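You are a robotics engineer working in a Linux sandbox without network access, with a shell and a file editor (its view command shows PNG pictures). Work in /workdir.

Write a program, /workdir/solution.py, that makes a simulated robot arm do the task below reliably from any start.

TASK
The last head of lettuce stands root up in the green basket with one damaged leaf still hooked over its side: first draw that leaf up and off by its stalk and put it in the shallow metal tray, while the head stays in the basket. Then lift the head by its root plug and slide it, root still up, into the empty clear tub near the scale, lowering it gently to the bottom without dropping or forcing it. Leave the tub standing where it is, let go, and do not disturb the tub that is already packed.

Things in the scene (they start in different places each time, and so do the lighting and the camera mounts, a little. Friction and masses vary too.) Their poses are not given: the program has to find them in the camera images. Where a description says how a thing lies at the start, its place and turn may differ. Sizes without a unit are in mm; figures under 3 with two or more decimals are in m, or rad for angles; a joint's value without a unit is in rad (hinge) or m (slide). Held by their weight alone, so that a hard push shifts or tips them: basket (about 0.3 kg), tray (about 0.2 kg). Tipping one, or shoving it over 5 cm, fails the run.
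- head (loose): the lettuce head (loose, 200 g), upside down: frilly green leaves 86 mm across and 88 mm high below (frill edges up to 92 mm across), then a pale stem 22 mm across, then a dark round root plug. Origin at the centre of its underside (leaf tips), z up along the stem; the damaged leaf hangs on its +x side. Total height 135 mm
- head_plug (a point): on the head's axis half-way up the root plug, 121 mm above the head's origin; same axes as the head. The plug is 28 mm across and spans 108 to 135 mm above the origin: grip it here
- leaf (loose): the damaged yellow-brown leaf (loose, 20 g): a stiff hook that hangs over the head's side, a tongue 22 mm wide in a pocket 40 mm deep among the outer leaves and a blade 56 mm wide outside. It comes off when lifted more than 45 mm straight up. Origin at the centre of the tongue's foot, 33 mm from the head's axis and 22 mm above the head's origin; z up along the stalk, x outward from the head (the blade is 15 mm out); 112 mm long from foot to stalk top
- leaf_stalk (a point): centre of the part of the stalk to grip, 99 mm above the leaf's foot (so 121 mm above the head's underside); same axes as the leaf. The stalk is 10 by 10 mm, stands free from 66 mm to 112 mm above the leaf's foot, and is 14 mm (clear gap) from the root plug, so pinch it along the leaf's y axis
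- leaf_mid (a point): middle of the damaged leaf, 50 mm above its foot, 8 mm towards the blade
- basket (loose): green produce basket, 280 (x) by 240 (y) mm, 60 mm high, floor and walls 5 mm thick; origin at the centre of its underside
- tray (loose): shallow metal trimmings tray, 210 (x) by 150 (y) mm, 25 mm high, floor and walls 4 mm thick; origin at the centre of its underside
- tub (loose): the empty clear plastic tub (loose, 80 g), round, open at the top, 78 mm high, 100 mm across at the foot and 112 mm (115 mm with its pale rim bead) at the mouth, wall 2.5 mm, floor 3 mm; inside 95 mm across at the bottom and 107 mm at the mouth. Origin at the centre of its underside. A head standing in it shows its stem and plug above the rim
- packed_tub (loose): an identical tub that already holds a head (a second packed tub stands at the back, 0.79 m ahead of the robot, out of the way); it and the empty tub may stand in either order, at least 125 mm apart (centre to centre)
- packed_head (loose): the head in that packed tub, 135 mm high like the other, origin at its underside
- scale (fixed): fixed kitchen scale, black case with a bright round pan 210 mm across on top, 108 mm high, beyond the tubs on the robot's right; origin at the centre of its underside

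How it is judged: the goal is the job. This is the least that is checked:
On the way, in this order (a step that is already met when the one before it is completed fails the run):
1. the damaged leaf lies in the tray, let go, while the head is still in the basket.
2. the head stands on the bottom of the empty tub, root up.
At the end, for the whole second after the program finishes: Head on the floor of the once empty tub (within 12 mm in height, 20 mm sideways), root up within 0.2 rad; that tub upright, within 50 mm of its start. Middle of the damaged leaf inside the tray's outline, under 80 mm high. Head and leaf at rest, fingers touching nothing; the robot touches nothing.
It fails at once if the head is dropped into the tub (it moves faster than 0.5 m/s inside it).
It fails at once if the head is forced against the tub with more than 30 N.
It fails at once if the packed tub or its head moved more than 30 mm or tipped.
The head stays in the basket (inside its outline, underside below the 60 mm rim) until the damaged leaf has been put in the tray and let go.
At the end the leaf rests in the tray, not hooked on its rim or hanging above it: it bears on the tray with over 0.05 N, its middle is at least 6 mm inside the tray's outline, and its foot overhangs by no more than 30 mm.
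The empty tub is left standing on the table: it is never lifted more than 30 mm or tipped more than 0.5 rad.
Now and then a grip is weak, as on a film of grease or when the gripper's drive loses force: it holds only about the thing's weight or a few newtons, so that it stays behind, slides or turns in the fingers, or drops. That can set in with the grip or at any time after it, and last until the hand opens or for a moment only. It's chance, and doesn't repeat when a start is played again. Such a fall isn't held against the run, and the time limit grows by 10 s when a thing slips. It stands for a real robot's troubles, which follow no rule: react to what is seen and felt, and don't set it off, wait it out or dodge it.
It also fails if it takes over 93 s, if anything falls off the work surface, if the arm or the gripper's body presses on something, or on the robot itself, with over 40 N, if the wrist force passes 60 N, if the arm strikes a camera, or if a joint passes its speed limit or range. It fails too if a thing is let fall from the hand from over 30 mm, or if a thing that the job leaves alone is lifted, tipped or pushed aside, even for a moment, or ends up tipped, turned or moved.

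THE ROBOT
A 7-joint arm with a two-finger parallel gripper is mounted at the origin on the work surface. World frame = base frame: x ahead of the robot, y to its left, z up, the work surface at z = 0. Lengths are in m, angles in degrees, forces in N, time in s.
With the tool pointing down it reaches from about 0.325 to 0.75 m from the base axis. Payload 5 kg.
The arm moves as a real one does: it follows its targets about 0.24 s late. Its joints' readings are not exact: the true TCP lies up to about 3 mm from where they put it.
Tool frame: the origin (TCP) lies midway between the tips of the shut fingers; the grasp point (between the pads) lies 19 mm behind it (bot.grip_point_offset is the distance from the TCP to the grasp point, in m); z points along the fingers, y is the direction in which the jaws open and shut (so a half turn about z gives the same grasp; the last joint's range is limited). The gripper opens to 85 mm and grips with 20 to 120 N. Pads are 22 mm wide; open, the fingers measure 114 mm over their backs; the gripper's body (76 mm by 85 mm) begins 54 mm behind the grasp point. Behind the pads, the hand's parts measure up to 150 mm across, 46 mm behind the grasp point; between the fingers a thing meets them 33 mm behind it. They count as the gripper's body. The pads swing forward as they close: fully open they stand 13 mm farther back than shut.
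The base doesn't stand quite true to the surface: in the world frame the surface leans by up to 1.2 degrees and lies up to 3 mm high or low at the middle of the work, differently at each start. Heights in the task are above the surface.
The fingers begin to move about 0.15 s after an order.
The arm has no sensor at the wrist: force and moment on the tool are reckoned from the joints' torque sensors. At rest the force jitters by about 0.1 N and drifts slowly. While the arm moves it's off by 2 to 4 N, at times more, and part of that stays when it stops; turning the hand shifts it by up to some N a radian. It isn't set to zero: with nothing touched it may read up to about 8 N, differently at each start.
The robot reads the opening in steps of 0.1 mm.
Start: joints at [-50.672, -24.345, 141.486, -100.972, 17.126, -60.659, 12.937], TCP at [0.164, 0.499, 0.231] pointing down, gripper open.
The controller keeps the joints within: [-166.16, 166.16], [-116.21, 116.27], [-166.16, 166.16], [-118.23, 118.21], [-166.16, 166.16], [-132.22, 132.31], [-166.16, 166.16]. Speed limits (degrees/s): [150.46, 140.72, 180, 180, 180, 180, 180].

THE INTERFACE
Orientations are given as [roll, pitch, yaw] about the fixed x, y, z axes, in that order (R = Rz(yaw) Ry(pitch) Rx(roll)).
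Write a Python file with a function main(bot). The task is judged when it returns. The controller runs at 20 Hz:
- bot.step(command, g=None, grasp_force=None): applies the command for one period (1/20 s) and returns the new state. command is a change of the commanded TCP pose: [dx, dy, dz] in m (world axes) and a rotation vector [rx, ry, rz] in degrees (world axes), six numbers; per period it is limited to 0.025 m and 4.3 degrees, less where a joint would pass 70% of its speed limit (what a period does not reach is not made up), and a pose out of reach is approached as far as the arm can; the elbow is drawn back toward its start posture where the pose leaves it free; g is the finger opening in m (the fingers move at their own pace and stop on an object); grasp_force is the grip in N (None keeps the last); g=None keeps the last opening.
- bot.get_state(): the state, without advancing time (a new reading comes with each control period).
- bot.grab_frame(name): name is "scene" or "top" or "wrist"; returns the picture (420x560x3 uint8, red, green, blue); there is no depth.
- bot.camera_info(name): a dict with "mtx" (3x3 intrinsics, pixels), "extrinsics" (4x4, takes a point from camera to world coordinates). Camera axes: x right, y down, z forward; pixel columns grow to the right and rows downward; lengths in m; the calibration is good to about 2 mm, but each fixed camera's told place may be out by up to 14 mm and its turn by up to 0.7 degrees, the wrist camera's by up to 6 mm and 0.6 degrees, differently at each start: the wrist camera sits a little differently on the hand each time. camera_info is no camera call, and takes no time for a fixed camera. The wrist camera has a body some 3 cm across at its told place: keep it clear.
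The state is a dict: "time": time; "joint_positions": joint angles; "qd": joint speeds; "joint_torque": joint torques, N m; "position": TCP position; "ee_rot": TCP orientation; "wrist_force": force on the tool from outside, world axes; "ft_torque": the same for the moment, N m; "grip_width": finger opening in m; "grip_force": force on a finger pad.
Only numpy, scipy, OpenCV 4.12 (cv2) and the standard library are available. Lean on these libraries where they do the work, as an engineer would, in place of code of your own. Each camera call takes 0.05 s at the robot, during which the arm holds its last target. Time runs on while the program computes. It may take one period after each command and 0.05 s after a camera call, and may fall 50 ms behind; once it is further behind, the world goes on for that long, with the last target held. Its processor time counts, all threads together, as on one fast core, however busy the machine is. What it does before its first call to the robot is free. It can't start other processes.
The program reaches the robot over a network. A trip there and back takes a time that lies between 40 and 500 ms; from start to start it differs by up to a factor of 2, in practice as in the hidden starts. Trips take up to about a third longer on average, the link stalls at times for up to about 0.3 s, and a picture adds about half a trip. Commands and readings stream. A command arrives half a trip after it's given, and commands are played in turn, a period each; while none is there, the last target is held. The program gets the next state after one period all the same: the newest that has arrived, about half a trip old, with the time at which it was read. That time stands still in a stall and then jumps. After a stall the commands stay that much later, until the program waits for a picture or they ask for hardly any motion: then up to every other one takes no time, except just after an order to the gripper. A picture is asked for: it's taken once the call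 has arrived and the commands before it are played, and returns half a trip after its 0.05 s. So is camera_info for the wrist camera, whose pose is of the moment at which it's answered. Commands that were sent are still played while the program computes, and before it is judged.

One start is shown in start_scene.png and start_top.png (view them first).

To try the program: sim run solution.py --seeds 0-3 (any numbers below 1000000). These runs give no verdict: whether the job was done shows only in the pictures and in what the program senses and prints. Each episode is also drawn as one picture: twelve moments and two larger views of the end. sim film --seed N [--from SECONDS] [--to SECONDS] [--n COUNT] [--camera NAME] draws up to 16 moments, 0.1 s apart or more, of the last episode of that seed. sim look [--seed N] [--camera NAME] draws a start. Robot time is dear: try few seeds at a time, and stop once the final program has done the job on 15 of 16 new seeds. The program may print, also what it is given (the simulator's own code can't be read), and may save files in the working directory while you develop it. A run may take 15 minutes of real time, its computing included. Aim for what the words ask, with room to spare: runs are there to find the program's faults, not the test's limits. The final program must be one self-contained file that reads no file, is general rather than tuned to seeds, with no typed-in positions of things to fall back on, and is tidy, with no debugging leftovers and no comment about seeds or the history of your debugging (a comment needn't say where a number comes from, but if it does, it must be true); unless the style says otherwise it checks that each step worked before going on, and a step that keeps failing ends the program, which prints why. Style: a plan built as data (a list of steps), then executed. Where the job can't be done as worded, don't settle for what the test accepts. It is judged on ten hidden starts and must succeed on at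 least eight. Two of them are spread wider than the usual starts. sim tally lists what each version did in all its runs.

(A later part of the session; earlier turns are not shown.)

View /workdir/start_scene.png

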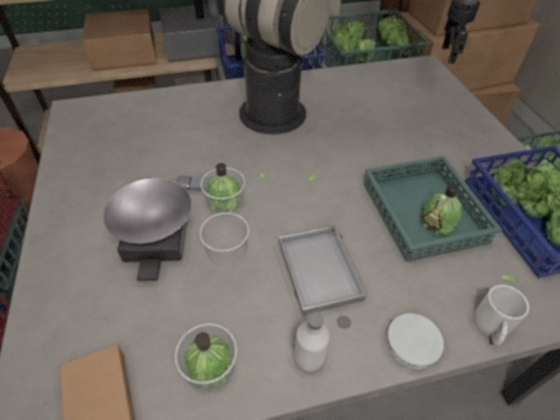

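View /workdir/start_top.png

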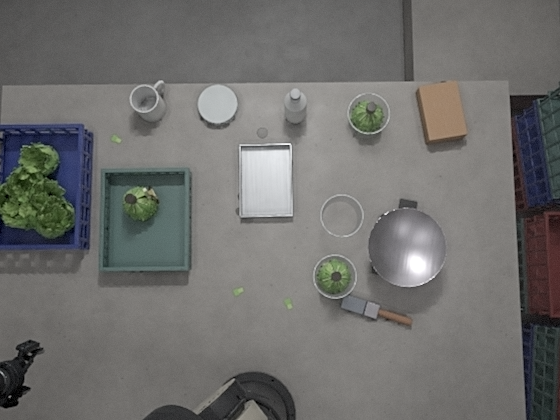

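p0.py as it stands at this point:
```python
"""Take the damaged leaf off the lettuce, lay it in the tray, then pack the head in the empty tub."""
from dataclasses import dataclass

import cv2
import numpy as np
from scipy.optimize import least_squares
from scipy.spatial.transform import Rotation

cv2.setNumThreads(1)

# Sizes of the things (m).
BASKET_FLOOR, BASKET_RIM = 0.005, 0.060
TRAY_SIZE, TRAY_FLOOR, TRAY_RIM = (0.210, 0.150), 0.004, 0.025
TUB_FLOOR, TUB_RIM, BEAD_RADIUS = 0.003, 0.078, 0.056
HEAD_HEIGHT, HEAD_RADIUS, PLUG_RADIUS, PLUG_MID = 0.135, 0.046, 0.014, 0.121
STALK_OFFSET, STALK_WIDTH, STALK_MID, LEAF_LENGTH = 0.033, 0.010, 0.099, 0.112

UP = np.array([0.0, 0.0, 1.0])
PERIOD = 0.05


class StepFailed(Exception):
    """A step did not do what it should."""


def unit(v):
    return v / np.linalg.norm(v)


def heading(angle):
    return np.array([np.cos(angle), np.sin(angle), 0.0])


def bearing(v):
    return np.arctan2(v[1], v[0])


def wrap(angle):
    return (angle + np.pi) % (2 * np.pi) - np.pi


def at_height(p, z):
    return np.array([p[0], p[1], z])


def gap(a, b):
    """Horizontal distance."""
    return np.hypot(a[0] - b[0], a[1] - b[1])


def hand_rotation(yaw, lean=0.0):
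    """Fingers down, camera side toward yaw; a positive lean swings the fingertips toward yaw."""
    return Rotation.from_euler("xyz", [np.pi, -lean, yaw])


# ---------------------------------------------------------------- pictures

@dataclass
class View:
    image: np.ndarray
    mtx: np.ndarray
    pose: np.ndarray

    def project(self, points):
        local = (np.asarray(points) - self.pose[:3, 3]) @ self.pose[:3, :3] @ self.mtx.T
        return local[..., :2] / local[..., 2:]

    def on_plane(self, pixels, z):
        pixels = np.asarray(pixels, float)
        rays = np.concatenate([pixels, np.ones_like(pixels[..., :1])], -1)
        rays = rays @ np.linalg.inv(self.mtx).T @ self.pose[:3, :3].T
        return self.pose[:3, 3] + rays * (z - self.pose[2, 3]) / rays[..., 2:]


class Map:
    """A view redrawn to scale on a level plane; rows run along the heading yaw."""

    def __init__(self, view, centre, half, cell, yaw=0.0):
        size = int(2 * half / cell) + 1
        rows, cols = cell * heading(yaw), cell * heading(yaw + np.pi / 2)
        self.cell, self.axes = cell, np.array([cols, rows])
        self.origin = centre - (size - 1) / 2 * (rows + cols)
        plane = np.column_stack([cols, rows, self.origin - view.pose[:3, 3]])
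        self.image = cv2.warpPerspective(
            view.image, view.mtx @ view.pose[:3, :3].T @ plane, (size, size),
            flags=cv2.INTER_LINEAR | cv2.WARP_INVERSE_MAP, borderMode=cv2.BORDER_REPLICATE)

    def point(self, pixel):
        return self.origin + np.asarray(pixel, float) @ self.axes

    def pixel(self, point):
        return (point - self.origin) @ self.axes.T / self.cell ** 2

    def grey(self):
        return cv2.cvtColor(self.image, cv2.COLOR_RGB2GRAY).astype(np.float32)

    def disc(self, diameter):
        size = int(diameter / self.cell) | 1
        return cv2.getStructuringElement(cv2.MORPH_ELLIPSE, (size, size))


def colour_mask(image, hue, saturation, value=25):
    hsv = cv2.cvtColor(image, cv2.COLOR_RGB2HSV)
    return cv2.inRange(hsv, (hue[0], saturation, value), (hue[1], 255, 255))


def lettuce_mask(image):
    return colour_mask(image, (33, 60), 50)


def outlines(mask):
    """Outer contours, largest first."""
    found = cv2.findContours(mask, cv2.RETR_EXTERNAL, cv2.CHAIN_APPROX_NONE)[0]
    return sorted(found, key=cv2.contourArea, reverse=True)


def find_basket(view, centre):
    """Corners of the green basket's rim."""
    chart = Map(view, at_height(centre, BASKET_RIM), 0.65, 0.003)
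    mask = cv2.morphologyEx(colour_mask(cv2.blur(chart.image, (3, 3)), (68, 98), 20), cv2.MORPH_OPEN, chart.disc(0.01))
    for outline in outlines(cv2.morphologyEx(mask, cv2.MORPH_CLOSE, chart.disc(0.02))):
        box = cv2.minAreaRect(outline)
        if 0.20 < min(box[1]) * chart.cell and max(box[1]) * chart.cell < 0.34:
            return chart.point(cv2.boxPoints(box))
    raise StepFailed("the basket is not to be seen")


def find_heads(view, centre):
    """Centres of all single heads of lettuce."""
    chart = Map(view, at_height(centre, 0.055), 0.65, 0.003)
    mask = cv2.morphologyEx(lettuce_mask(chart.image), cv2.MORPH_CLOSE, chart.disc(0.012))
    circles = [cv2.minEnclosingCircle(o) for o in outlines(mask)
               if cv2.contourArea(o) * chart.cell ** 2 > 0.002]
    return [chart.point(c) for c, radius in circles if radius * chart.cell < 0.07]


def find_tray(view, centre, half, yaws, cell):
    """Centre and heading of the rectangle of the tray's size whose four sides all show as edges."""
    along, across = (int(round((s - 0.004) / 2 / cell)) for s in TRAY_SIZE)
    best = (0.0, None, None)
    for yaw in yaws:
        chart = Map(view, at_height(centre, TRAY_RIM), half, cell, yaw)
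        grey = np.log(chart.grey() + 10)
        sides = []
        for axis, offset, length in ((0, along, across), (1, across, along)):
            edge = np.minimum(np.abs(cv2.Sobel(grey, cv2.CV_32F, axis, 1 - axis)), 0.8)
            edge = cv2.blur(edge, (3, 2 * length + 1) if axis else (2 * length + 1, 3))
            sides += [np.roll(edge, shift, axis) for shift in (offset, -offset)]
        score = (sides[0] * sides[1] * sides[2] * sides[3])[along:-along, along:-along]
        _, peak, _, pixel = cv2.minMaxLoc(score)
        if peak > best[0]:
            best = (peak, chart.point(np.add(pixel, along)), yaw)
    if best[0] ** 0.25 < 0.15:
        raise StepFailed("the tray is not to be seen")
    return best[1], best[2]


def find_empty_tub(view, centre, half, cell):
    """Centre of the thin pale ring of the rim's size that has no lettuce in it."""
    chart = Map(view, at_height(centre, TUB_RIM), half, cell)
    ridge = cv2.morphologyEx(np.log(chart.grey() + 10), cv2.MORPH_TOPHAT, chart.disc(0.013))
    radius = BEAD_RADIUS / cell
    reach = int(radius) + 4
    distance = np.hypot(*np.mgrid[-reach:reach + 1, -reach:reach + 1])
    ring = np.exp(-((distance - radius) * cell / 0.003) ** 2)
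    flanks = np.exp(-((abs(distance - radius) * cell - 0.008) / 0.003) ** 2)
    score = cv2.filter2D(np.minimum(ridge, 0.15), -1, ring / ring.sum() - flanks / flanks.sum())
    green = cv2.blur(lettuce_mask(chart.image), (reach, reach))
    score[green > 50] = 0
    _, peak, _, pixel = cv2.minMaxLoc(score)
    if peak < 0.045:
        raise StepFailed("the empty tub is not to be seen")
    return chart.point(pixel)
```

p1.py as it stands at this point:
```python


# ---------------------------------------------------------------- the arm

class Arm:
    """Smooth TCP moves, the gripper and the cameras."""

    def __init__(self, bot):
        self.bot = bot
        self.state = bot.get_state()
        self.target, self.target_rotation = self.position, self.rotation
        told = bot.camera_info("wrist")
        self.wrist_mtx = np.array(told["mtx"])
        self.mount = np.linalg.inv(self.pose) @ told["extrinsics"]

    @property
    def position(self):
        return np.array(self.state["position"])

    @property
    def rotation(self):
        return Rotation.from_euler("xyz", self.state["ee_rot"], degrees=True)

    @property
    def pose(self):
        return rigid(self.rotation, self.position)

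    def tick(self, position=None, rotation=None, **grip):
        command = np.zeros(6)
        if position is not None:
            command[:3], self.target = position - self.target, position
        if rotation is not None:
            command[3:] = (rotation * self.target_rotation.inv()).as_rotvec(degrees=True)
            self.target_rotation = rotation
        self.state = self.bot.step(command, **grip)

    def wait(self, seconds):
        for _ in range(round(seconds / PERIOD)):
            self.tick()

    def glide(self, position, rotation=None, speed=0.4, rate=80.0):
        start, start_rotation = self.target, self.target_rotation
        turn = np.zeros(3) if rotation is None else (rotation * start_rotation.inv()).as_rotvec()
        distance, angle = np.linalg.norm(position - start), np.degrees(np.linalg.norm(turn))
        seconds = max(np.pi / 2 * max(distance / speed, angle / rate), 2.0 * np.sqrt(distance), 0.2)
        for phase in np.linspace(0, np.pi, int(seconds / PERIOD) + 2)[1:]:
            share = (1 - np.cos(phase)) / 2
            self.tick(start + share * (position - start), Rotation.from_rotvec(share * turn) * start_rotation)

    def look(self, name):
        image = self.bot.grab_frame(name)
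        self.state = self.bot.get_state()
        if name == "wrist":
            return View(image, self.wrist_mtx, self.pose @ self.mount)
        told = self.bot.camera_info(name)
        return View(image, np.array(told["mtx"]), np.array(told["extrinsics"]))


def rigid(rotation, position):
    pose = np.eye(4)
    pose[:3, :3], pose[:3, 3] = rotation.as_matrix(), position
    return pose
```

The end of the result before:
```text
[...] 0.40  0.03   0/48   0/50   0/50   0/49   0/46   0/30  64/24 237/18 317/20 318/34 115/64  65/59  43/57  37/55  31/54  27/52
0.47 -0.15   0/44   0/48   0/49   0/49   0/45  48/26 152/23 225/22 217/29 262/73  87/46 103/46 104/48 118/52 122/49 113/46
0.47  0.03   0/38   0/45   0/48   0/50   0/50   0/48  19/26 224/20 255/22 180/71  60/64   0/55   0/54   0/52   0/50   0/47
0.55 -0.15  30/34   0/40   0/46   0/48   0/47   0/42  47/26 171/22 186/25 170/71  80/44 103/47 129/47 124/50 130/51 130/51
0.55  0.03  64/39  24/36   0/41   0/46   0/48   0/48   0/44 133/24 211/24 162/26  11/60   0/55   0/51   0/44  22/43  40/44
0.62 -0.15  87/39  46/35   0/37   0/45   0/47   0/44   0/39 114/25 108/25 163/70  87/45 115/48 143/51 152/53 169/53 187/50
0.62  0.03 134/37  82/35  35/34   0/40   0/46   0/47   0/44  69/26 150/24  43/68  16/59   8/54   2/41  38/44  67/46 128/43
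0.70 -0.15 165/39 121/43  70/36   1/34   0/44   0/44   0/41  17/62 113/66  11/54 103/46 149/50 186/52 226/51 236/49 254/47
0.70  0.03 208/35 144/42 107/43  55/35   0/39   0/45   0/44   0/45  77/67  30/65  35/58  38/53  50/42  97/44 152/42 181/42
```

```bash
cd /workdir; python3 -c "
import pickle,cv2,numpy as np,glob
rows=[]
for f in sorted(glob.glob('d/p_*')):
    log,views,m=pickle.load(open(f,'rb'))
    d={v[0]:v[1][...,::-1] for v in views}
    rows.append(np.hstack([cv2.resize(d[k][100:300,180:360],None,fx=2.5,fy=2.5,interpolation=cv2.INTER_CUBIC) for k in ['h0','h1','h2','h4']]))
    im=d['h3']; h=cv2.cvtColor(im.copy(),cv2.COLOR_BGR2HSV)
    pts={'420':[(273,200),(330,175),(320,165),(260,160),(310,140),(300,100)],'546':[(280,162),(286,92),(286,105),(255,160),(262,102),(300,50)],'649':[(272,198),(227,135),(240,142),(300,180),(258,125),(300,100)]}[f[4:7]]
    print([(im[y,x][::-1].tolist(),h[y,x].tolist()) for x,y in pts])
cv2.imwrite('m.png',np.vstack(rows))"
```

View /workdir/m.png

```text
[([108, 94, 92], [4, 38, 108]), ([251, 251, 210], [30, 42, 251]), ([223, 224, 187], [31, 42, 224]), ([158, 199, 107], [43, 118, 199]), ([184, 172, 126], [24, 80, 184]), ([146, 173, 166], [82, 40, 173])]
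[([121, 116, 107], [19, 30, 121]), ([213, 213, 178], [30, 42, 213]), ([220, 221, 183], [31, 44, 221]), ([173, 213, 129], [44, 101, 213]), ([98, 95, 75], [26, 60, 98]), ([97, 116, 111], [82, 42, 116])]
[([83, 74, 72], [5, 34, 83]), ([178, 188, 166], [44, 30, 188]), ([130, 131, 99], [31, 62, 131]), ([87, 114, 55], [44, 132, 114]), ([89, 86, 59], [27, 86, 89]), ([84, 102, 97], [82, 45, 102])]
```

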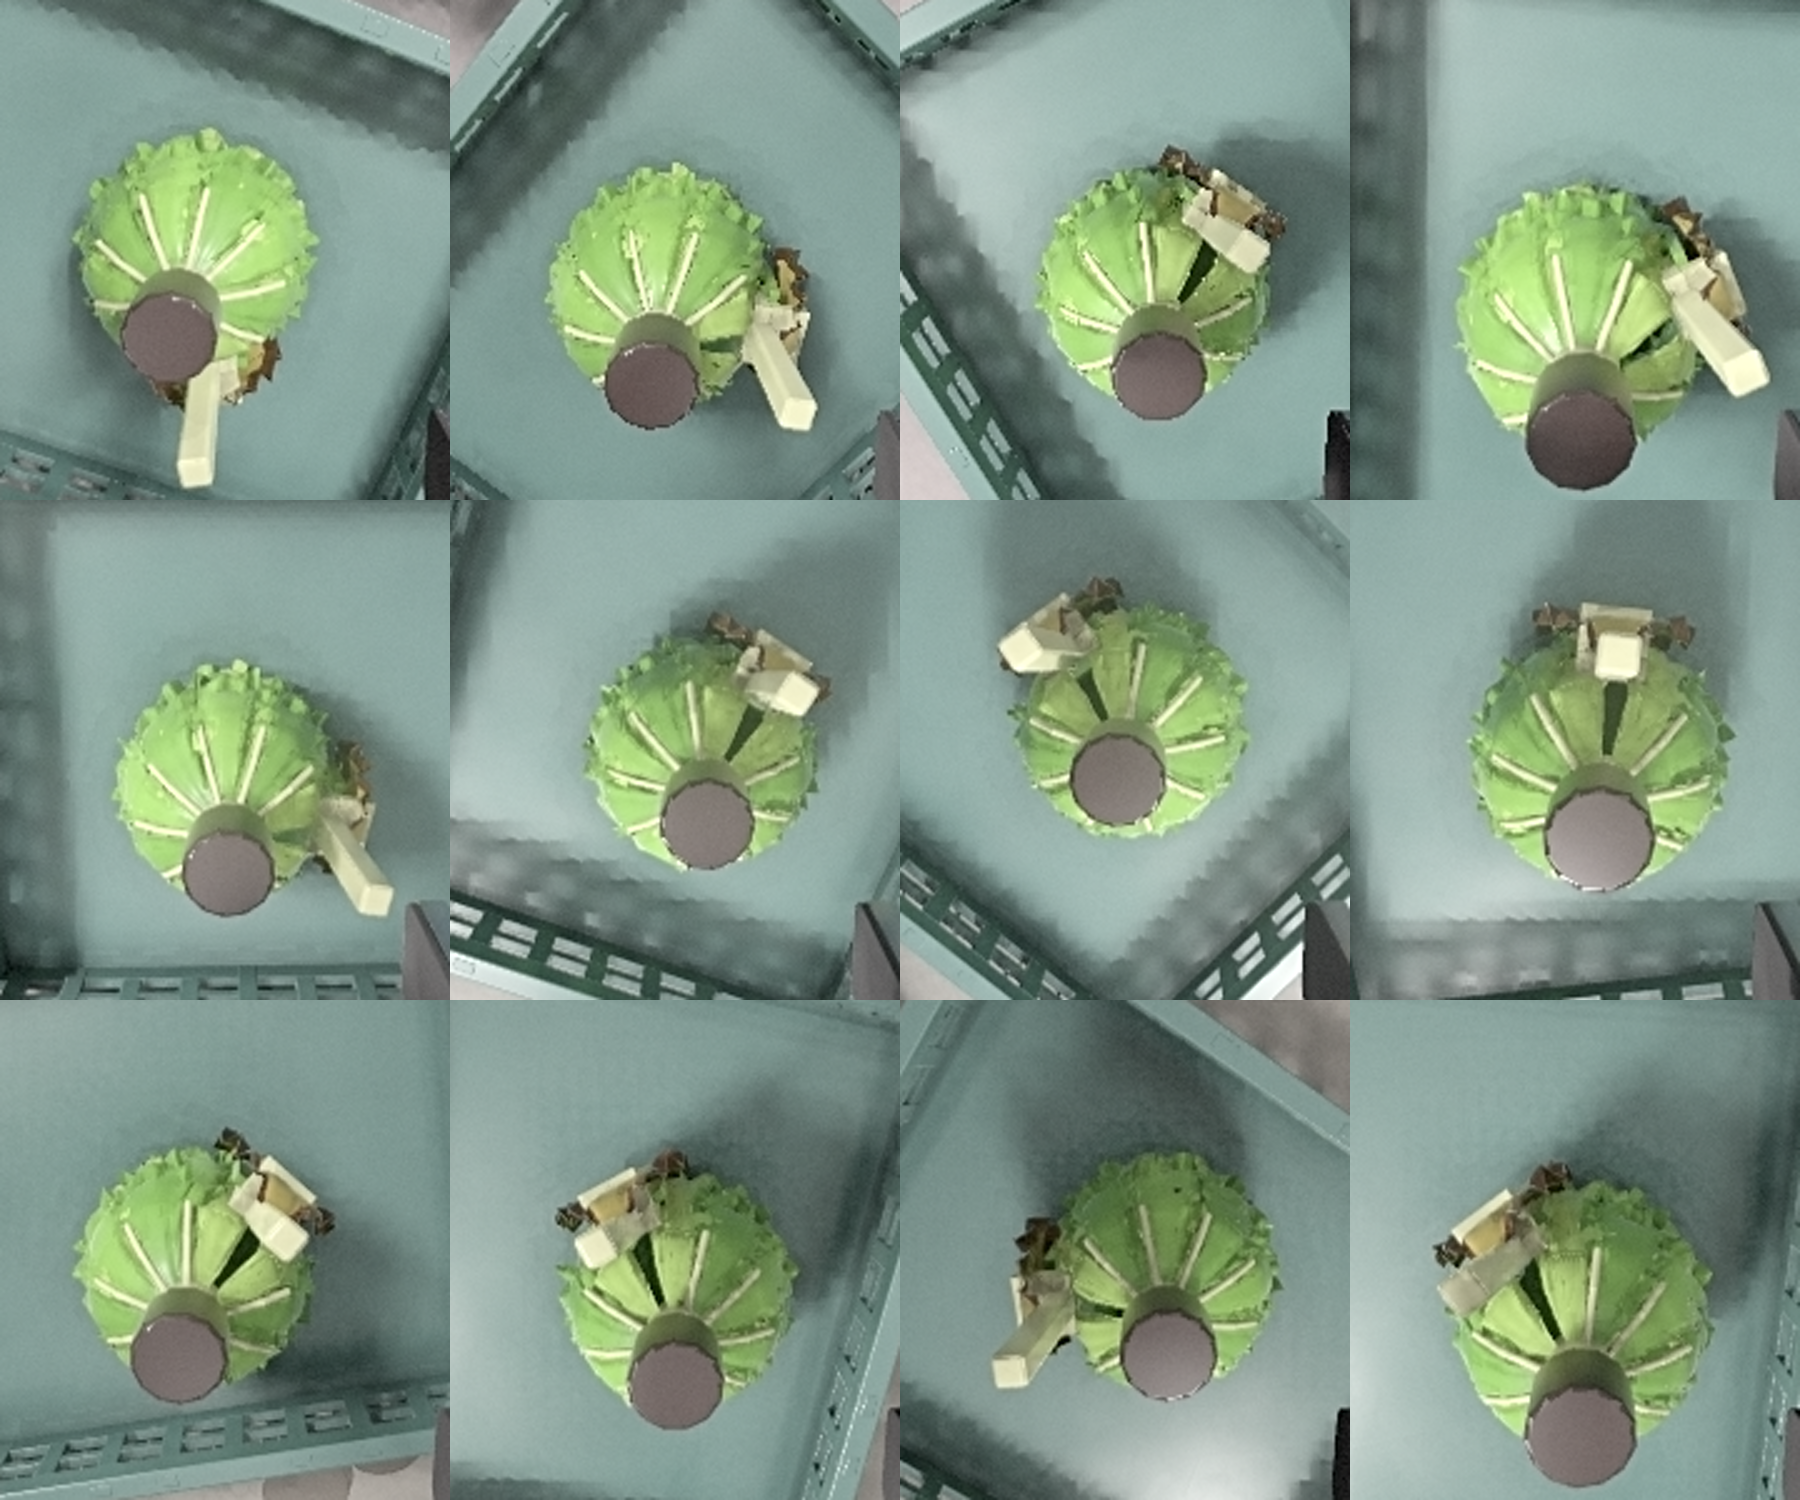

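```bash
cd /workdir; cat > p0b.py <<'E'


def leaf_mask(image):
    """The damaged leaf: its pale stalk and its yellow-brown blade."""
    return colour_mask(image, (8, 36), 28)


def find_plug(view, guess, half=0.06):
    """Pixel of the middle of the plug's top, and that top's depth as judged by its size."""
    chart = Map(view, guess, half, 0.0005)
    red, green, blue = cv2.split(cv2.GaussianBlur(chart.image, (0, 0), 1.5).astype(np.float32) + 3)
    greenness = 2 * green / (red + blue) - 1
    dull = ((greenness < 0.07) & (blue > 0.72 * red)).astype(np.uint8)
    radius = PLUG_TOP_RADIUS / chart.cell
    reach = int(1.4 * radius)
    distance = np.hypot(*np.mgrid[-reach:reach + 1, -reach:reach + 1])
    inside, around = distance < radius, (distance > 1.1 * radius) & (distance < reach)
    score = cv2.filter2D(dull, cv2.CV_32F, inside / inside.sum() - around / around.sum())
    _, peak, _, pixel = cv2.minMaxLoc(score)
    if peak < 0.5:
        raise StepFailed("the root plug is not to be seen")
    spokes = cv2.warpPolar(np.clip(greenness, -0.1, 0.15), (reach, 72), pixel, reach, cv2.INTER_LINEAR)
    first = int(0.7 * radius)
    edge = first + np.argmax(cv2.Sobel(spokes, cv2.CV_32F, 1, 0, ksize=5)[:, first:], axis=1)
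    angles = np.arange(72) * 2 * np.pi / 72
    rim = pixel + edge[:, None] * np.column_stack([np.cos(angles), np.sin(angles)])
    centre, seen_radius = fit_circle(rim, pixel, radius, 1.0)
    return view.pose[:3, 3] + (chart.point(centre) - view.pose[:3, 3]) * radius / seen_radius


def fit_circle(points, centre, radius, tolerance):
    fit = least_squares(lambda c: np.linalg.norm(points - c[:2], axis=1) - c[2],
                        [*centre, radius], loss="cauchy", f_scale=tolerance).x
    return fit[:2], fit[2]


def find_stalk(views, plug):
    """The top of the standing stalk: the pale spot beside the plug that all views agree on."""
    charts = [Map(view, plug - 0.004 * UP, 0.07, 0.0005) for view in views]
    chart = charts[0]
    pale = np.min([colour_mask(c.image, (20, 38), 20, 70) & ~colour_mask(c.image, (0, 180), 85)
                   for c in charts], axis=0)
    score = cv2.GaussianBlur(pale.astype(np.float32) / 255, (0, 0), 0.004 / chart.cell)
    distance = np.hypot(*(np.indices(score.shape) - len(score) // 2)) * chart.cell
    score[(distance < STALK_OFFSET - 0.008) | (distance > STALK_OFFSET + 0.020)] = 0
    _, peak, _, pixel = cv2.minMaxLoc(score)
    return (at_height(chart.point(pixel), plug[2]) if peak > 0.4 else None),peak,pale


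def rigid(rotation, position):
    pose = np.eye(4)
    pose[:3, :3], pose[:3, 3] = rotation.as_matrix(), position
    return pose


def mount_correction(views, sightings):
    """The small shift of the camera on the hand that makes the sightings of one point agree."""
    local = [np.linalg.inv(v.pose) @ [*p, 1] for v, p in zip(views, sightings)]

    def misfit(x):
        shift = rigid(Rotation.from_rotvec(x[3:6]), x[:3])
        errors = [x[:3] / 0.003, x[3:6] / np.radians(0.35)]
        for view, seen in zip(views, local):
            point = np.linalg.inv(view.pose @ shift) @ [*x[6:], 1]
            errors += [(point[:2] / point[2] - seen[:2] / seen[2]) / 0.002, [(point[2] - seen[2]) / DS]]
        return np.concatenate(errors)

    x = least_squares(misfit, [*np.zeros(6), *np.mean(sightings, axis=0)], x_scale=0.001).x
    return rigid(Rotation.from_rotvec(x[3:6]), x[:3]), x[6:]
E
cat > t1.py <<'E'
exec(open('p0.py').read()+open('p0b.py').read())
import pickle,glob
np.set_printoptions(precision=1,suppress=True)
PLUG_TOP_RADIUS=.0135
out=[]
for f in sorted(glob.glob('d/p_*')):
    log,views,m=pickle.load(open(f,'rb')); d={v[0]:View(*v[1:4]) for v in views}
    g=np.array([int(x) for x in f[4:-4].split('_')]+[140])/1e3
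    V=[d['h%d'%i] for i in range(5)]; P=[find_plug(v,g) for v in V]; print(np.array(P)*1e3)
    for idx,DS in (([0,1,2,3,4],1),([0,2],.002),([0,3],.002),([0,2,3],.002)):
        c,p=mount_correction([V[i] for i in idx],[P[i] for i in idx])
        W=[View(v.image,v.mtx,v.pose@c) for v in V]
        s,pk,pale=find_stalk([W[i] for i in idx],p); out.append(pale)
        print(idx,c[:3,3]*1e3,Rotation.from_matrix(c[:3,:3]).as_rotvec(degrees=True),p*1e3,s*1e3,round(pk,2),gap(s,p))
        if DS==1: print((np.array([find_plug(v,p) for v in W])-p)*1e3)
cv2.imwrite('m.png',np.vstack([np.hstack(out[i*4:i*4+4]) for i in range(3)]))
E
python3 t1.py
```

View /workdir/m.png

```text
[[408.2 296.6 129.7]
 [398.8 298.  128.2]
 [395.1 309.  124.9]
 [397.3 302.8 121.9]
 [395.1 303.1 128.2]]
[0, 1, 2, 3, 4] [-1.7 -3.  -0.8] [ 0.2 -0.1 -0.1] [405.8 304.5 141.4] [422.8 265.5 141.4] 0.6 0.042544094772365336
[[ -0.4  -4.6 -12.1]
 [ -5.   -2.6 -13.2]
 [ -6.5   4.2 -17. ]
 [ -4.9   0.4 -21. ]
 [ -7.    0.6 -13.6]]
[0, 2] [-1.1 -7.5 -2.1] [ 0.4 -0.   0. ] [404.5 304.5 127.3] [423.  262.5 127.3] 0.64 0.045893899376714536
[0, 3] [-0.2 -6.  -1.7] [0.4 0.  0. ] [405.9 302.7 125.8] [423.9 263.7 125.8] 0.75 0.042953463189829046
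[0, 2, 3] [-1.1 -6.1 -1.7] [ 0.5 -0.  -0.1] [405.2 304.  127.1] [423.2 263.  127.1] 0.65 0.04477722635447621
[[551.4 262.2 120.5]
 [544.2 269.9 115.6]
 [550.2 280.9 112.4]
 [549.3 274.9 112.8]
 [546.5 274.7 123. ]]
[0, 1, 2, 3, 4] [ 2.4 -1.6 -0.4] [0.  0.1 0. ] [554.  271.7 138. ] [597.  267.7 138. ] 0.61 0.043185645763378404
[[  0.2  -7.4 -17.5]
 [ -6.6  -3.6 -21.9]
 [ -4.4   5.6 -25.1]
 [ -3.    0.1 -26.1]
 [ -5.8  -0.  -14.8]]
[0, 2] [ 3.7 -7.1 -2. ] [0.5 0.2 0. ] [554.8 270.5 116.5] [602.3 266.  116.5] 0.69 0.04771268175233916
[0, 3] [ 5.  -5.1 -1.4] [0.4 0.3 0.1] [556.7 268.7 116.9] [602.2 265.7 116.9] 0.77 0.04559879384369721
[0, 2, 3] [ 3.7 -5.4 -1.6] [0.6 0.2 0. ] [555.6 270.4 117.6] [601.6 265.9 117.6] 0.71 0.04621958459354653
[[635.7  87.8 131.3]
 [627.2  92.8 128.6]
 [629.5 102.7 129.2]
 [627.6  94.7 118.4]
 [629.5  93.7 136.6]]
[0, 1, 2, 3, 4] [-2.3 -2.4 -0.6] [ 0.1 -0.1  0.1] [636.6  96.2 144.7] [672.1 121.7 144.7] 0.58 0.04370926675202875
[[ -2.6  -5.  -13.2]
 [ -7.   -0.4 -16.2]
 [ -3.5   5.3 -15.6]
 [ -6.4   0.9 -27.3]
 [ -4.7   0.2  -8.9]]
[0, 2] [-1.6 -6.7 -1.8] [ 0.3 -0.1  0. ] [635.5  96.  130.3] [673.5 124.  130.3] 0.68 0.047201694884823814
[0, 3] [ 0.6 -6.1 -1.7] [0.4 0.1 0.1] [637.1  93.5 124.9] [675.6 122.5 124.9] 0.75 0.04820010373432819
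[0, 2, 3] [-1.5 -5.6 -1.6] [ 0.6 -0.1  0.1] [636.1  96.  128.3] [674.1 123.5 128.3] 0.63 0.04690682253148259
```

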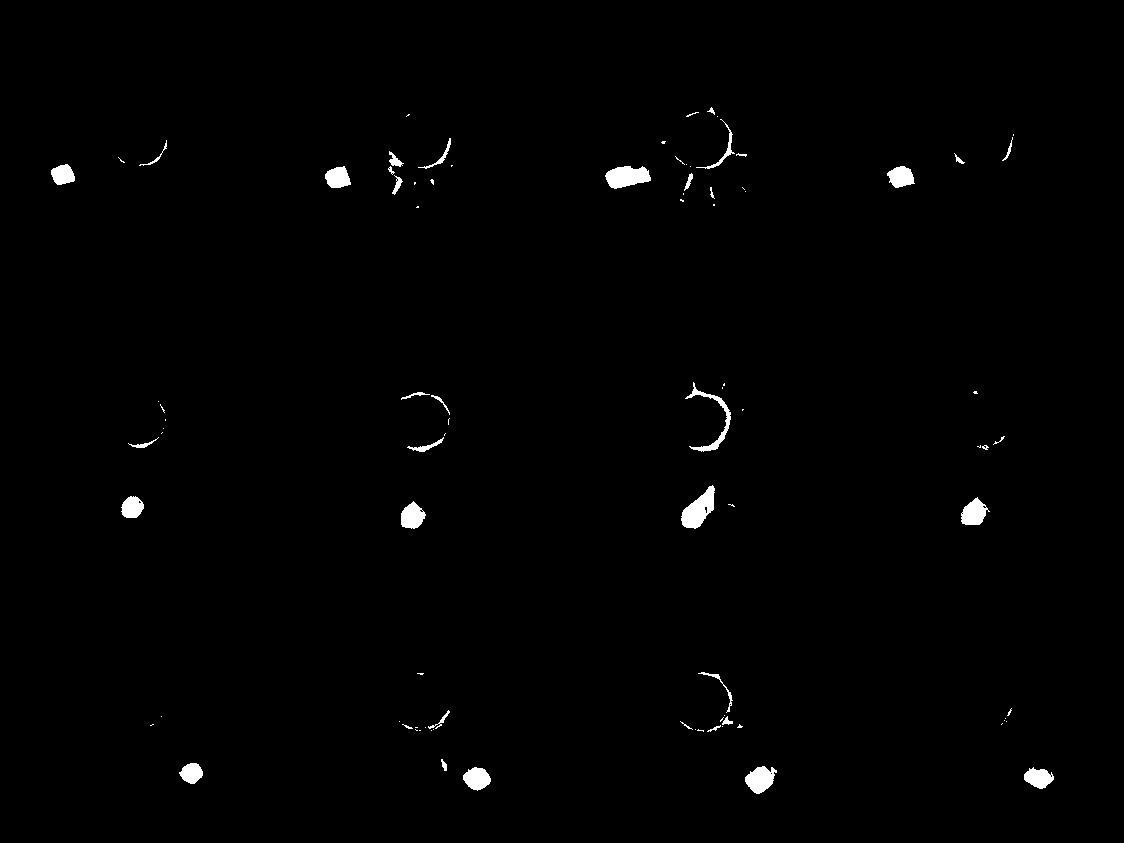

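```bash
cd /workdir; python3 - <<'E'
s=open('p0.py').read()
s=s.replace('''UP = np''','''# The hand and the arm (m).
GRASP_BACK = 0.019                 # from the TCP back to the middle of the pads
HAND_LENGTH = 0.373                # from the TCP back to the wrist joint
SHOULDER = np.array([0.0, 0.0, 0.363])
WRIST_REACH = (0.45, 0.73)         # comfortable distances from shoulder to wrist joint
HAND_BOXES = [                     # middle and half size, in the tool frame
    ((0, 0, -0.019), (0.014, 0.035, 0.019)),
    ((0, 0, -0.070), (0.020, 0.075, 0.035)),
    ((0, 0, -0.120), (0.038, 0.043, 0.047)),
    ((0, 0, -0.260), (0.048, 0.048, 0.100)),
]
OPEN = 0.085
GRIP_FORCE = 25.0
TRAVEL = 0.21                      # TCP height that clears everything on the table
WORK_CENTRE = np.array([0.5, 0.0, 0.0])

UP = np''')
open('p0.py','w').write(s)
E
cat > p0b.py <<'E'


def fit_circle(points, centre, radius, tolerance):
    fit = least_squares(lambda c: np.linalg.norm(points - c[:2], axis=1) - c[2],
                        [*centre, radius], loss="cauchy", f_scale=tolerance).x
    return fit[:2], fit[2]


def strongest_ring(spokes, centre, first):
    """The circle through the highest value of each spoke of a polar picture."""
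    radii = first + np.argmax(spokes[:, first:], axis=1)
    angles = np.linspace(0, 2 * np.pi, len(spokes), endpoint=False)
    points = centre + radii[:, None] * np.column_stack([np.cos(angles), np.sin(angles)])
    return fit_circle(points, centre, np.median(radii), 1.0)


def measure_rim(view, guess):
    """Centre of the empty tub's rim; its height follows from its apparent size."""
    chart = Map(view, find_empty_tub(view, guess, 0.12, 0.002), 0.075, 0.0005)
    grey = np.log(chart.grey() + 10)
    ridge = cv2.GaussianBlur(grey, (0, 0), 2) - cv2.GaussianBlur(grey, (0, 0), 5)
    middle, radius = len(grey) // 2, BEAD_RADIUS / chart.cell
    reach = int(1.1 * radius)
    spokes = cv2.warpPolar(ridge, (reach, 180), (middle, middle), reach, cv2.INTER_LINEAR)
    centre, seen_radius = strongest_ring(spokes, (middle, middle), int(0.9 * radius))
    eye = view.pose[:3, 3]
    return eye + (chart.point(centre) - eye) * radius / seen_radius


def find_plug(view, guess):
    """Where the line of sight to the middle of the plug's top meets the height of the guess."""
    chart = Map(view, guess, 0.07, 0.0005)
    red, green, blue = cv2.split(cv2.GaussianBlur(chart.image, (0, 0), 1.5).astype(np.float32) + 3)
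    greenness = 2 * green / (red + blue) - 1
    dull = ((greenness < 0.07) & (blue > 0.72 * red)).astype(np.uint8)
    radius = 0.9 * PLUG_RADIUS / chart.cell
    reach = int(1.4 * radius)
    distance = np.hypot(*np.mgrid[-reach:reach + 1, -reach:reach + 1])
    inside, around = distance < radius, (distance > 1.1 * radius) & (distance < reach)
    score = cv2.filter2D(dull, cv2.CV_32F, inside / inside.sum() - around / around.sum())
    _, peak, _, pixel = cv2.minMaxLoc(score)
    if peak < 0.5:
        raise StepFailed("the root plug is not to be seen")
    spokes = cv2.warpPolar(np.clip(greenness, -0.1, 0.15), (reach, 72), pixel, reach, cv2.INTER_LINEAR)
    centre, _ = strongest_ring(cv2.Sobel(spokes, cv2.CV_32F, 1, 0, ksize=5), pixel, int(0.7 * radius))
    return chart.point(centre)


def find_stalk(views, plug):
    """The top of the standing stalk: the pale spot beside the plug that all views agree on."""
    charts = [Map(view, plug - 0.004 * UP, 0.07, 0.0005) for view in views]
    chart = charts[0]
    pale = np.min([colour_mask(c.image, (20, 38), 20, 70) & ~colour_mask(c.image, (0, 180), 85)
                   for c in charts], axis=0)
    score = cv2.GaussianBlur(pale.astype(np.float32) / 255, (0, 0), 0.004 / chart.cell)
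    distance = np.hypot(*(np.indices(score.shape) - len(score) // 2)) * chart.cell
    score[(distance < STALK_OFFSET - 0.008) | (distance > STALK_OFFSET + 0.020)] = 0
    _, peak, _, pixel = cv2.minMaxLoc(score)
    return at_height(chart.point(pixel), plug[2]) if peak > 0.35 else None


def rigid(rotation, position):
    pose = np.eye(4)
    pose[:3, :3], pose[:3, 3] = rotation.as_matrix(), position
    return pose


def refine_mount(views, sightings):
    """The camera's small shift on the hand that makes all sightings of one point agree, and that point."""
    pixels = [view.project(point) for view, point in zip(views, sightings)]

    def misfit(x):
        shift = rigid(Rotation.from_rotvec(x[3:6]), x[:3])
        errors = [(view.shifted(shift).project(x[6:]) - pixel) / 0.5 for view, pixel in zip(views, pixels)]
        return np.concatenate([x[:3] / 0.003, x[3:6] / np.radians(0.35), *errors])

    fit = least_squares(misfit, [*np.zeros(6), *np.mean(sightings, axis=0)], x_scale=0.001)
    if np.abs(fit.fun).max() > 5:
        raise StepFailed("the views of the root plug disagree")
    return rigid(Rotation.from_rotvec(fit.x[3:6]), fit.x[:3]), fit.x[6:]
E
python3 - <<'E'
s=open('/workdir/p0.py').read()
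s=s.replace('''    def project(self''','''    def shifted(self, shift):
        return View(self.image, self.mtx, self.pose @ shift)

    def project(self''')
open('/workdir/p0.py','w').write(s)
E
cat > p1.py <<'E'


# ---------------------------------------------------------------- the arm

class Arm:
    """Smooth TCP moves, the gripper and the cameras."""

    def __init__(self, bot):
        self.bot = bot
        self.state = bot.get_state()
        self.target, self.target_rotation = self.position, self.rotation
        self.least_width = None    # while something is held: an opening below this means it is gone
        told = bot.camera_info("wrist")
        self.wrist_mtx = np.array(told["mtx"])
        self.mount = np.linalg.inv(self.pose) @ told["extrinsics"]

    @property
    def position(self):
        return np.array(self.state["position"])

    @property
    def rotation(self):
        return Rotation.from_euler("xyz", self.state["ee_rot"], degrees=True)

    @property
    def pose(self):
        return rigid(self.rotation, self.position)

    @property
    def time(self):
        return self.state["time"]

    def tick(self, position=None, rotation=None, **grip):
        """One control period toward the given target."""
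        command = np.zeros(6)
        if position is not None:
            command[:3], self.target = position - self.target, position
        if rotation is not None:
            command[3:] = (rotation * self.target_rotation.inv()).as_rotvec(degrees=True)
            self.target_rotation = rotation
        self.state = self.bot.step(command, **grip)
        if self.least_width and self.state["grip_width"] < self.least_width:
            self.least_width = None
            raise StepFailed("it slipped out of the fingers")

    def wait(self, seconds):
        for _ in range(round(seconds / PERIOD)):
            self.tick()

    def glide(self, position, rotation=None, speed=0.4, rate=80.0):
        """Send a straight, smooth move with the given top speed (m/s) and rate of turn (degrees/s)."""
        start, start_rotation = self.target, self.target_rotation
        turn = np.zeros(3) if rotation is None else (rotation * start_rotation.inv()).as_rotvec()
        distance, angle = np.linalg.norm(position - start), np.degrees(np.linalg.norm(turn))
        seconds = max(np.pi / 2 * max(distance / speed, angle / rate), 2.0 * np.sqrt(distance))
        for phase in np.linspace(0, np.pi, int(seconds / PERIOD) + 2)[1:]:
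            share = (1 - np.cos(phase)) / 2
            self.tick(start + share * (position - start), Rotation.from_rotvec(share * turn) * start_rotation)

    def settle(self, tolerance):
        """Wait for the arm to reach its target; False if it comes to rest elsewhere."""
        began = moved = self.time
        anchor = self.position
        while True:
            twist = (self.rotation * self.target_rotation.inv()).magnitude()
            if np.linalg.norm(self.position - self.target) < tolerance and twist < 6 * tolerance:
                return True
            if np.linalg.norm(self.position - anchor) > 0.001:
                anchor, moved = self.position, self.time
            if self.time - began > 3.0 or (self.time - began > 1.3 and self.time - moved > 0.35):
                return False
            self.tick()

    def move(self, position, rotation=None, speed=0.4, rate=80.0, tolerance=0.0015):
        """Glide and arrive, making up for motion that the controller dropped at a joint's limit."""
        rotation = self.target_rotation if rotation is None else rotation
        for _ in range(3):
            self.glide(position, rotation, speed, rate)
            if self.settle(tolerance):
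                return
            self.target, self.target_rotation = self.position, self.rotation
            speed, rate = min(speed, 0.08), min(rate, 20.0)
        if np.linalg.norm(self.position - position) > 3 * tolerance:
            raise StepFailed(f"the arm cannot reach {position.round(3)}")

    def force(self, periods=4):
        """Mean force on the tool over the next periods."""
        readings = []
        for _ in range(periods):
            self.tick()
            readings.append(self.state["wrist_force"])
        return np.mean(readings, axis=0)

    def feel_down(self, lowest, speed, limit, rest):
        """Lower the hand until its upward force exceeds the resting one by limit; True if it did."""
        began = None
        while began is None or self.time - began < 1.0:
            if self.state["wrist_force"][2] - rest[2] > limit:
                self.glide(at_height(self.target, max(self.position[2], self.target[2])))
                return True
            self.tick(at_height(self.target, max(lowest, self.target[2] - speed * PERIOD)))
            if began is None and self.target[2] <= lowest:
                began = self.time
            if began is not None and self.position[2] < lowest + 0.0007:
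                break
        return False

    def set_opening(self, width):
        self.least_width = None
        self.tick(g=width)

    def release(self, width):
        self.set_opening(width)
        began = self.time
        while self.state["grip_width"] < width - 0.003:
            if self.time - began > 2.5:
                raise StepFailed("the fingers do not open")
            self.tick()

    def grip(self, least, most):
        """Close on something that should be between least and most wide."""
        self.tick(g=0.0, grasp_force=GRIP_FORCE)
        began = changed = self.time
        first = width = self.state["grip_width"]
        while self.time - began < 2.5 and (first - width < 0.002 or self.time - changed < 0.2):
            self.tick()
            if abs(self.state["grip_width"] - width) > 0.0004:
                width, changed = self.state["grip_width"], self.time
        if not least < width < most:
            raise StepFailed(f"the fingers closed to {width * 1000:.0f} mm")
        self.least_width = width / 2

    def look(self, name="wrist"):
        image = self.bot.grab_frame(name)
        self.state = self.bot.get_state()
        if name == "wrist":
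            return View(image, self.wrist_mtx, self.pose @ self.mount)
        told = self.bot.camera_info(name)
        return View(image, np.array(told["mtx"]), np.array(told["extrinsics"]))

    def look_from(self, point, yaw, back=0.0, height=TRAVEL):
        """A wrist picture with the TCP drawn back from over the point, which brings the camera over it."""
        self.move(at_height(point, height) - back * heading(yaw), hand_rotation(yaw), tolerance=0.003)
        return self.look()
E
cat > p2.py <<'E'


# ---------------------------------------------------------------- planning

def outline_points(corners):
    return np.concatenate([np.linspace(a, b, 20) for a, b in zip(corners, np.roll(corners, 1, axis=0))])


def ring_points(centre, radius, z):
    return np.array([at_height(centre, z) + radius * heading(a) for a in np.arange(0, 6.2, 0.4)])


def hand_clearance(position, rotation, obstacles):
    local = rotation.inv().apply(obstacles - position)
    return min(np.linalg.norm(np.maximum(np.abs(local - middle) - half, 0), axis=1).min()
               for middle, half in HAND_BOXES)


def reachable(position, rotation):
    wrist = position - HAND_LENGTH * rotation.apply(UP)
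    return WRIST_REACH[0] < np.linalg.norm(wrist - SHOULDER) < WRIST_REACH[1]


def tray_margin(points, tray, tray_yaw):
    """How far the outermost of the points lies inside the tray's outline."""
    local = (np.atleast_2d(points) - tray) @ np.array([heading(tray_yaw), heading(tray_yaw + np.pi / 2)]).T
    return (np.array(TRAY_SIZE) / 2 - np.abs(local)).min()


def plan_laying(tray, tray_yaw, foot_in_hand, obstacles):
    """Yaw, lean and TCP position that put the leaf's foot on the tray's floor with the leaf well inclined."""
    options = []
    for yaw, lean, slide in product(np.radians(np.arange(-140, -69, 10)), np.radians([55, 48, 40, 30, 15]),
                                    (0.0, -0.015, 0.015, -0.03, 0.03)):
        middle = tray + slide * heading(tray_yaw)
        foot, tip = middle + 0.050 * heading(yaw), middle - (LEAF_LENGTH - 0.050) * heading(yaw)
        rotation = hand_rotation(yaw, lean)
        position = foot - rotation.apply(foot_in_hand)
        if reachable(position, rotation) and reachable(position + 0.09 * UP, rotation):
            clearance = min(hand_clearance(position, rotation, obstacles), 0.018)
            margin = min(tray_margin([foot, tip], tray, tray_yaw), 0.025)
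            options.append((lean + 40 * clearance + 10 * margin - abs(slide), yaw, lean, position))
    if not options:
        raise StepFailed("the tray is out of reach")
    return max(options, key=lambda option: option[0])[1:]


def route(start, end, others, clearance):
    """Waypoints to the end, with a detour round any of the others that the straight way would pass closely."""
    way = at_height(end - start, 0)
    points = []
    for other in sorted(others, key=lambda other: gap(other, start)):
        share = (other - start) @ way / (way @ way)
        nearest = start + share * way
        if 0 < share < 1 and gap(nearest, other) < clearance:
            points.append(at_height(other, end[2]) + clearance * unit(at_height(nearest - other, 0)))
    return points + [end]


# ---------------------------------------------------------------- the job

class Job:
    """What is known about the scene, and the steps that act on it."""

    def __init__(self, bot):
        self.arm = Arm(bot)

    def obstacles(self):
        points = [outline_points(self.basket) + self.table * UP]
        for head in [self.plug, *self.packed]:
            points.append(ring_points(head, PLUG_RADIUS, self.plug[2]))
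            points.append(ring_points(head, BEAD_RADIUS, self.table + 0.085))
        points.append(ring_points(self.tub, BEAD_RADIUS, self.table + TUB_RIM))
        return np.concatenate(points)

    def survey(self):
        view = self.arm.look("top")
        self.basket = find_basket(view, WORK_CENTRE)
        heads = sorted(find_heads(view, WORK_CENTRE), key=lambda head: gap(head, self.basket.mean(axis=0)))
        if not heads or gap(heads[0], self.basket.mean(axis=0)) > 0.16:
            raise StepFailed("no head is to be seen in the basket")
        self.head_from_top, self.packed = heads[0], heads[1:]
        self.plug = at_height(heads[0], BASKET_FLOOR + HEAD_HEIGHT)
        self.tray, self.tray_yaw = find_tray(view, WORK_CENTRE, 0.45, np.radians(np.arange(-90, 90, 3)), 0.003)
        self.tub = find_empty_tub(view, WORK_CENTRE, 0.55, 0.0025)

    def view_head(self):
        """Three wrist views round the plug, and where it shows in each."""
        views, sightings = [], []
        for turn, back in ((55, 0.0), (0, 0.065), (-55, 0.0)):
            guess = sightings[-1] if sightings else self.plug
            views.append(self.arm.look_from(guess, bearing(self.plug) + np.radians(turn), back, 0.19))
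            sightings.append(find_plug(views[-1], guess))
        return views, sightings

    def measure_head(self):
        """Fix the wrist camera's mount and the top camera's offset on the plug, and find the stalk."""
        views, sightings = self.view_head()
        shift, self.plug = refine_mount(views, sightings)
        self.arm.mount = self.arm.mount @ shift
        self.table = self.plug[2] - HEAD_HEIGHT - BASKET_FLOOR
        self.top_offset = at_height(self.plug - self.head_from_top, 0)
        self.basket, self.tray, self.tub = (p + self.top_offset for p in (self.basket, self.tray, self.tub))
        self.packed = [p + self.top_offset for p in self.packed]
        self.stalk = find_stalk([view.shifted(shift) for view in views], self.plug)
        if self.stalk is None:
            raise StepFailed("the leaf's stalk is not to be seen")

    def grip_stalk(self):
        outward = unit(self.stalk - self.plug)
        foot = self.plug + STALK_OFFSET * outward - LEAF_LENGTH * UP
        grasp = foot + (self.stalk - foot) * STALK_MID / LEAF_LENGTH
        position, rotation = grasp - GRASP_BACK * UP, hand_rotation(bearing(outward))
        self.foot_in_hand = rotation.inv().apply(foot - position)
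        self.arm.set_opening(0.040)
        self.arm.move(position + 0.055 * UP, rotation, tolerance=0.003)
        self.arm.move(position, speed=0.10)
        self.arm.grip(0.006, 0.016)

    def draw_leaf(self):
        self.arm.glide(self.arm.target + 0.06 * UP, speed=0.08)
        self.arm.move(at_height(self.arm.target, self.table + 0.20), tolerance=0.005)

    def lay_leaf(self):
        arm = self.arm
        floor = self.table + TRAY_FLOOR
        yaw, _, _ = plan_laying(at_height(self.tray, floor), self.tray_yaw, self.foot_in_hand, self.obstacles())
        view = arm.look_from(self.tray, yaw, 0.045, self.table + 0.19)
        self.tray, self.tray_yaw = find_tray(view, self.tray, 0.15, self.tray_yaw + np.radians(np.arange(-4, 5)), 0.0015)
        yaw, lean, position = plan_laying(at_height(self.tray, floor), self.tray_yaw, self.foot_in_hand, self.obstacles())
        arm.glide(position + 0.09 * UP, hand_rotation(yaw, lean), rate=55)
        arm.move(position + 0.035 * UP, tolerance=0.002)
        arm.look()
        arm.feel_down(position[2], 0.03, 5.0, arm.force())
        arm.look()
        arm.release(0.035)
        arm.glide(arm.target + 0.09 * UP)
        arm.set_opening(OPEN)
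        arm.glide(at_height(self.tray, TRAVEL) - 0.045 * heading(yaw), hand_rotation(yaw), rate=55)

    def check_leaf(self):
        self.arm.settle(0.003)
        self.arm.look()

    def measure_tub(self):
        view = self.arm.look_from(self.tub, np.radians(-60), 0.06, 0.18)
        self.tub = measure_rim(view, self.tub)

    def grip_head(self):
        arm = self.arm
        yaw = np.radians(-30)
        self.plug = find_plug(arm.look_from(self.plug, yaw, 0.0, 0.19), self.plug)
        position = self.plug - (HEAD_HEIGHT - PLUG_MID + GRASP_BACK) * UP
        arm.set_opening(0.055)
        arm.move(position + 0.05 * UP, tolerance=0.003)
        arm.move(position, speed=0.10)
        arm.grip(0.023, 0.033)
        arm.look()

    def carry_head(self):
        arm = self.arm
        seat = self.tub + (TUB_FLOOR - TUB_RIM + PLUG_MID - GRASP_BACK) * UP
        above = seat + (TUB_RIM + 0.02) * UP
        arm.glide(at_height(arm.target, above[2]), speed=0.15)
        *detours, end = route(arm.target, above, self.packed, 0.125)
        for point in detours:
            arm.glide(point, speed=0.3)
        arm.move(end, speed=0.25)
        arm.look()
        self.seat = seat

    def lower_head(self):
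        arm = self.arm
        rest = arm.force()
        arm.feel_down(self.seat[2] + 0.007, 0.04, 6.0, rest)
        print("touch", arm.feel_down(self.seat[2] - 0.006, 0.004, 3.0, arm.force()), arm.target - self.seat)
        arm.wait(.5)
        arm.release(0.06)
        arm.move(at_height(arm.target, TRAVEL), speed=0.15, tolerance=0.003)
        v = arm.look()
        print("final", find_plug(v, self.tub + 0.06 * UP) - self.tub)


def main(bot):
    job = Job(bot)
    for step in (job.survey, job.measure_head, job.grip_stalk, job.draw_leaf, job.lay_leaf, job.check_leaf,
                 job.measure_tub, job.grip_head, job.carry_head, job.lower_head):
        step()
        print(step.__name__, round(job.arm.time, 1))
E
sed -i 's/^from dataclasses import dataclass/from dataclasses import dataclass\nfrom itertools import product/' p0.py
cat > harness.py <<'E'


import pickle,traceback
np.set_printoptions(precision=4,suppress=True)
_log=[];_views=[];_jobs=[]
def _wrap():
    t0,l0,j0=Arm.tick,Arm.look,Job.__init__
    def tick(self,*a,**k):
        try: t0(self,*a,**k)
        finally: _log.append((self.target,self.target_rotation.as_rotvec(),self.state))
    def look(self,*a):
        v=l0(self,*a); _views.append((self.time,v.image,v.mtx,v.pose,self.pose)); return v
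    def init(self,bot): _jobs.append(self); j0(self,bot)
    Arm.tick,Arm.look,Job.__init__=tick,look,init
_wrap(); _main=main
def main(bot):
    try: _main(bot)
    except Exception: print(traceback.format_exc())
    j=_jobs[0]; d={k:v for k,v in vars(j).items() if isinstance(v,(np.ndarray,float,list))}
    n='d/r_%d_%d.pkl'%tuple(j.head_from_top[:2]*1000)
    print(n,{k:d.get(k) for k in ('plug','table','top_offset','tub','foot_in_hand')})
    pickle.dump((_log,_views,d),open(n,'wb'))
E
cat > mk.sh <<'E'
cat p0.py p0b.py p1.py p2.py > solution.py; cat solution.py harness.py > dev.py
E
sh mk.sh; cat > t2.py <<'E'
from solution import *
import pickle,glob
for f in sorted(glob.glob('d/p_*')):
    log,views,m=pickle.load(open(f,'rb')); d={v[0]:View(*v[1:4]) for v in views}
    g=find_empty_tub(d['top'],WORK_CENTRE,.55,.0025)
    print(g,measure_rim(d['tub'],g),measure_rim(d['tub2'],g))
    t,y=find_tray(d['top'],WORK_CENTRE,0.45, np.radians(np.arange(-90, 90, 3)), 0.003); print(t,y,find_tray(d['tray'], t, 0.15, y + np.radians(np.arange(-4, 5)), 0.0015))
E
python3 t2.py && sim run dev.py --seeds 0-1
```

```text
[ 0.6   -0.355  0.078] [ 0.58578663 -0.35690843  0.0780625 ] [ 0.58462039 -0.3571691   0.07778863]
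[ 0.476 -0.024  0.025] 0.0 (array([ 0.461, -0.027,  0.025]), np.float64(0.0))
[ 0.525  -0.3475  0.078 ] [ 0.53732689 -0.36459421  0.08271702] [ 0.53632648 -0.36444962  0.08271718]
[ 0.3956404  -0.09967484  0.025     ] -0.05235987755982989 (array([ 0.40726665, -0.11058724,  0.025     ]), np.float64(-0.0349065850398866))
[ 0.6   -0.355  0.078] [ 0.59421451 -0.35604067  0.08360478] [ 0.59337338 -0.35594471  0.08369012]
[ 0.56492928 -0.14980717  0.025     ] 0.05235987755982989 (array([ 0.54829489, -0.14767482,  0.025     ]), np.float64(0.05235987755982989))
seed 0: ran (14.69 s, 0.09 s of it while the program computed)
  peaks (forces smoothed over 0.04 s; joint_speed as a share of its limit): {'wrist_N': 1.69, 'joint_speed': 0.43}
  printed:
    survey 0.4
    measure_head 7.8
    grip_stalk 12.0
    Traceback (most recent call last):
      File "/workdir/dev.py", line 623, in main
        try: _main(bot)
             ~~~~~^^^^^
      File "/workdir/dev.py", line 605, in main
        step()
        ~~~~^^
      File "/workdir/dev.py", line 538, in draw_leaf
        self.arm.glide(self.arm.target + 0.06 * UP, speed=0.08)
        ~~~~~~~~~~~~~~^^^^^^^^^^^^^^^^^^^^^^^^^^^^^^^^^^^^^^^^^
      File "/workdir/dev.py", line 331, in glide
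        self.tick(start + share * (position - start), Rotation.from_rotvec(share * turn) * start_rotation)
        ~~~~~~~~~^^^^^^^^^^^^^^^^^^^^^^^^^^^^^^^^^^^^^^^^^^^^^^^^^^^^^^^^^^^^^^^^^^^^^^^^^^^^^^^^^^^^^^^^^
      File "/workdir/dev.py", line 615, in tick
        try: t0(self,*a,**k)
             ~~^^^^^^^^^^^^^
      File "/workdir/dev.py", line 317, in tick
        raise StepFailed("it slipped out of the fingers")
    program.StepFailed: it slipped out of the fingers
    
    d/r_649_98.pkl {'plug': array([0.6368, 0.0963, 0.1427]), 'table': np.float64(0.0027261565065597503), 'top_offset': array([-0.0127, -0.0022,  0.    ]), 'tub': array([ 0.5873, -0.3572,  0.078 ]), 'foot_in_hand': array([-0.0097,  0.    ,  0.08  ])}
seed 1: ran (49.19 s, 0.1 s of it while the program computed)
  peaks (forces smoothed over 0.04 s; joint_speed as a share of its limit): {'wrist_N': 18.5, 'joint_speed': 0.54}
  printed:
    survey 0.6
    measure_head 8.0
    grip_stalk 11.9
    draw_leaf 14.0
    lay_leaf 26.5
    check_leaf 27.6
    measure_tub 30.4
    grip_head 37.6
    Traceback (most recent call last):
      File "/workdir/dev.py", line 623, in main
        try: _main(bot)
             ~~~~~^^^^^
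      File "/workdir/dev.py", line 605, in main
        step()
        ~~~~^^
      File "/workdir/dev.py", line 585, in carry_head
        arm.move(end, speed=0.25)
        ~~~~~~~~^^^^^^^^^^^^^^^^^
      File "/workdir/dev.py", line 357, in move
        raise StepFailed(f"the arm cannot reach {position.round(3)}")
    program.StepFailed: the arm cannot reach [ 0.536 -0.369  0.206]
    
    d/r_546_283.pkl {'plug': array([0.5532, 0.2713, 0.1378]), 'table': np.float64(-0.00223752245284808), 'top_offset': array([ 0.0084, -0.0128,  0.    ]), 'tub': array([ 0.5359, -0.3686,  0.0814]), 'foot_in_hand': array([-0.009, -0.   ,  0.08 ])}
seed 0 drawn, picture: /workdir/pics/film_6_0.png
seed 1 drawn, picture: /workdir/pics/film_6_1.png
2 run
```

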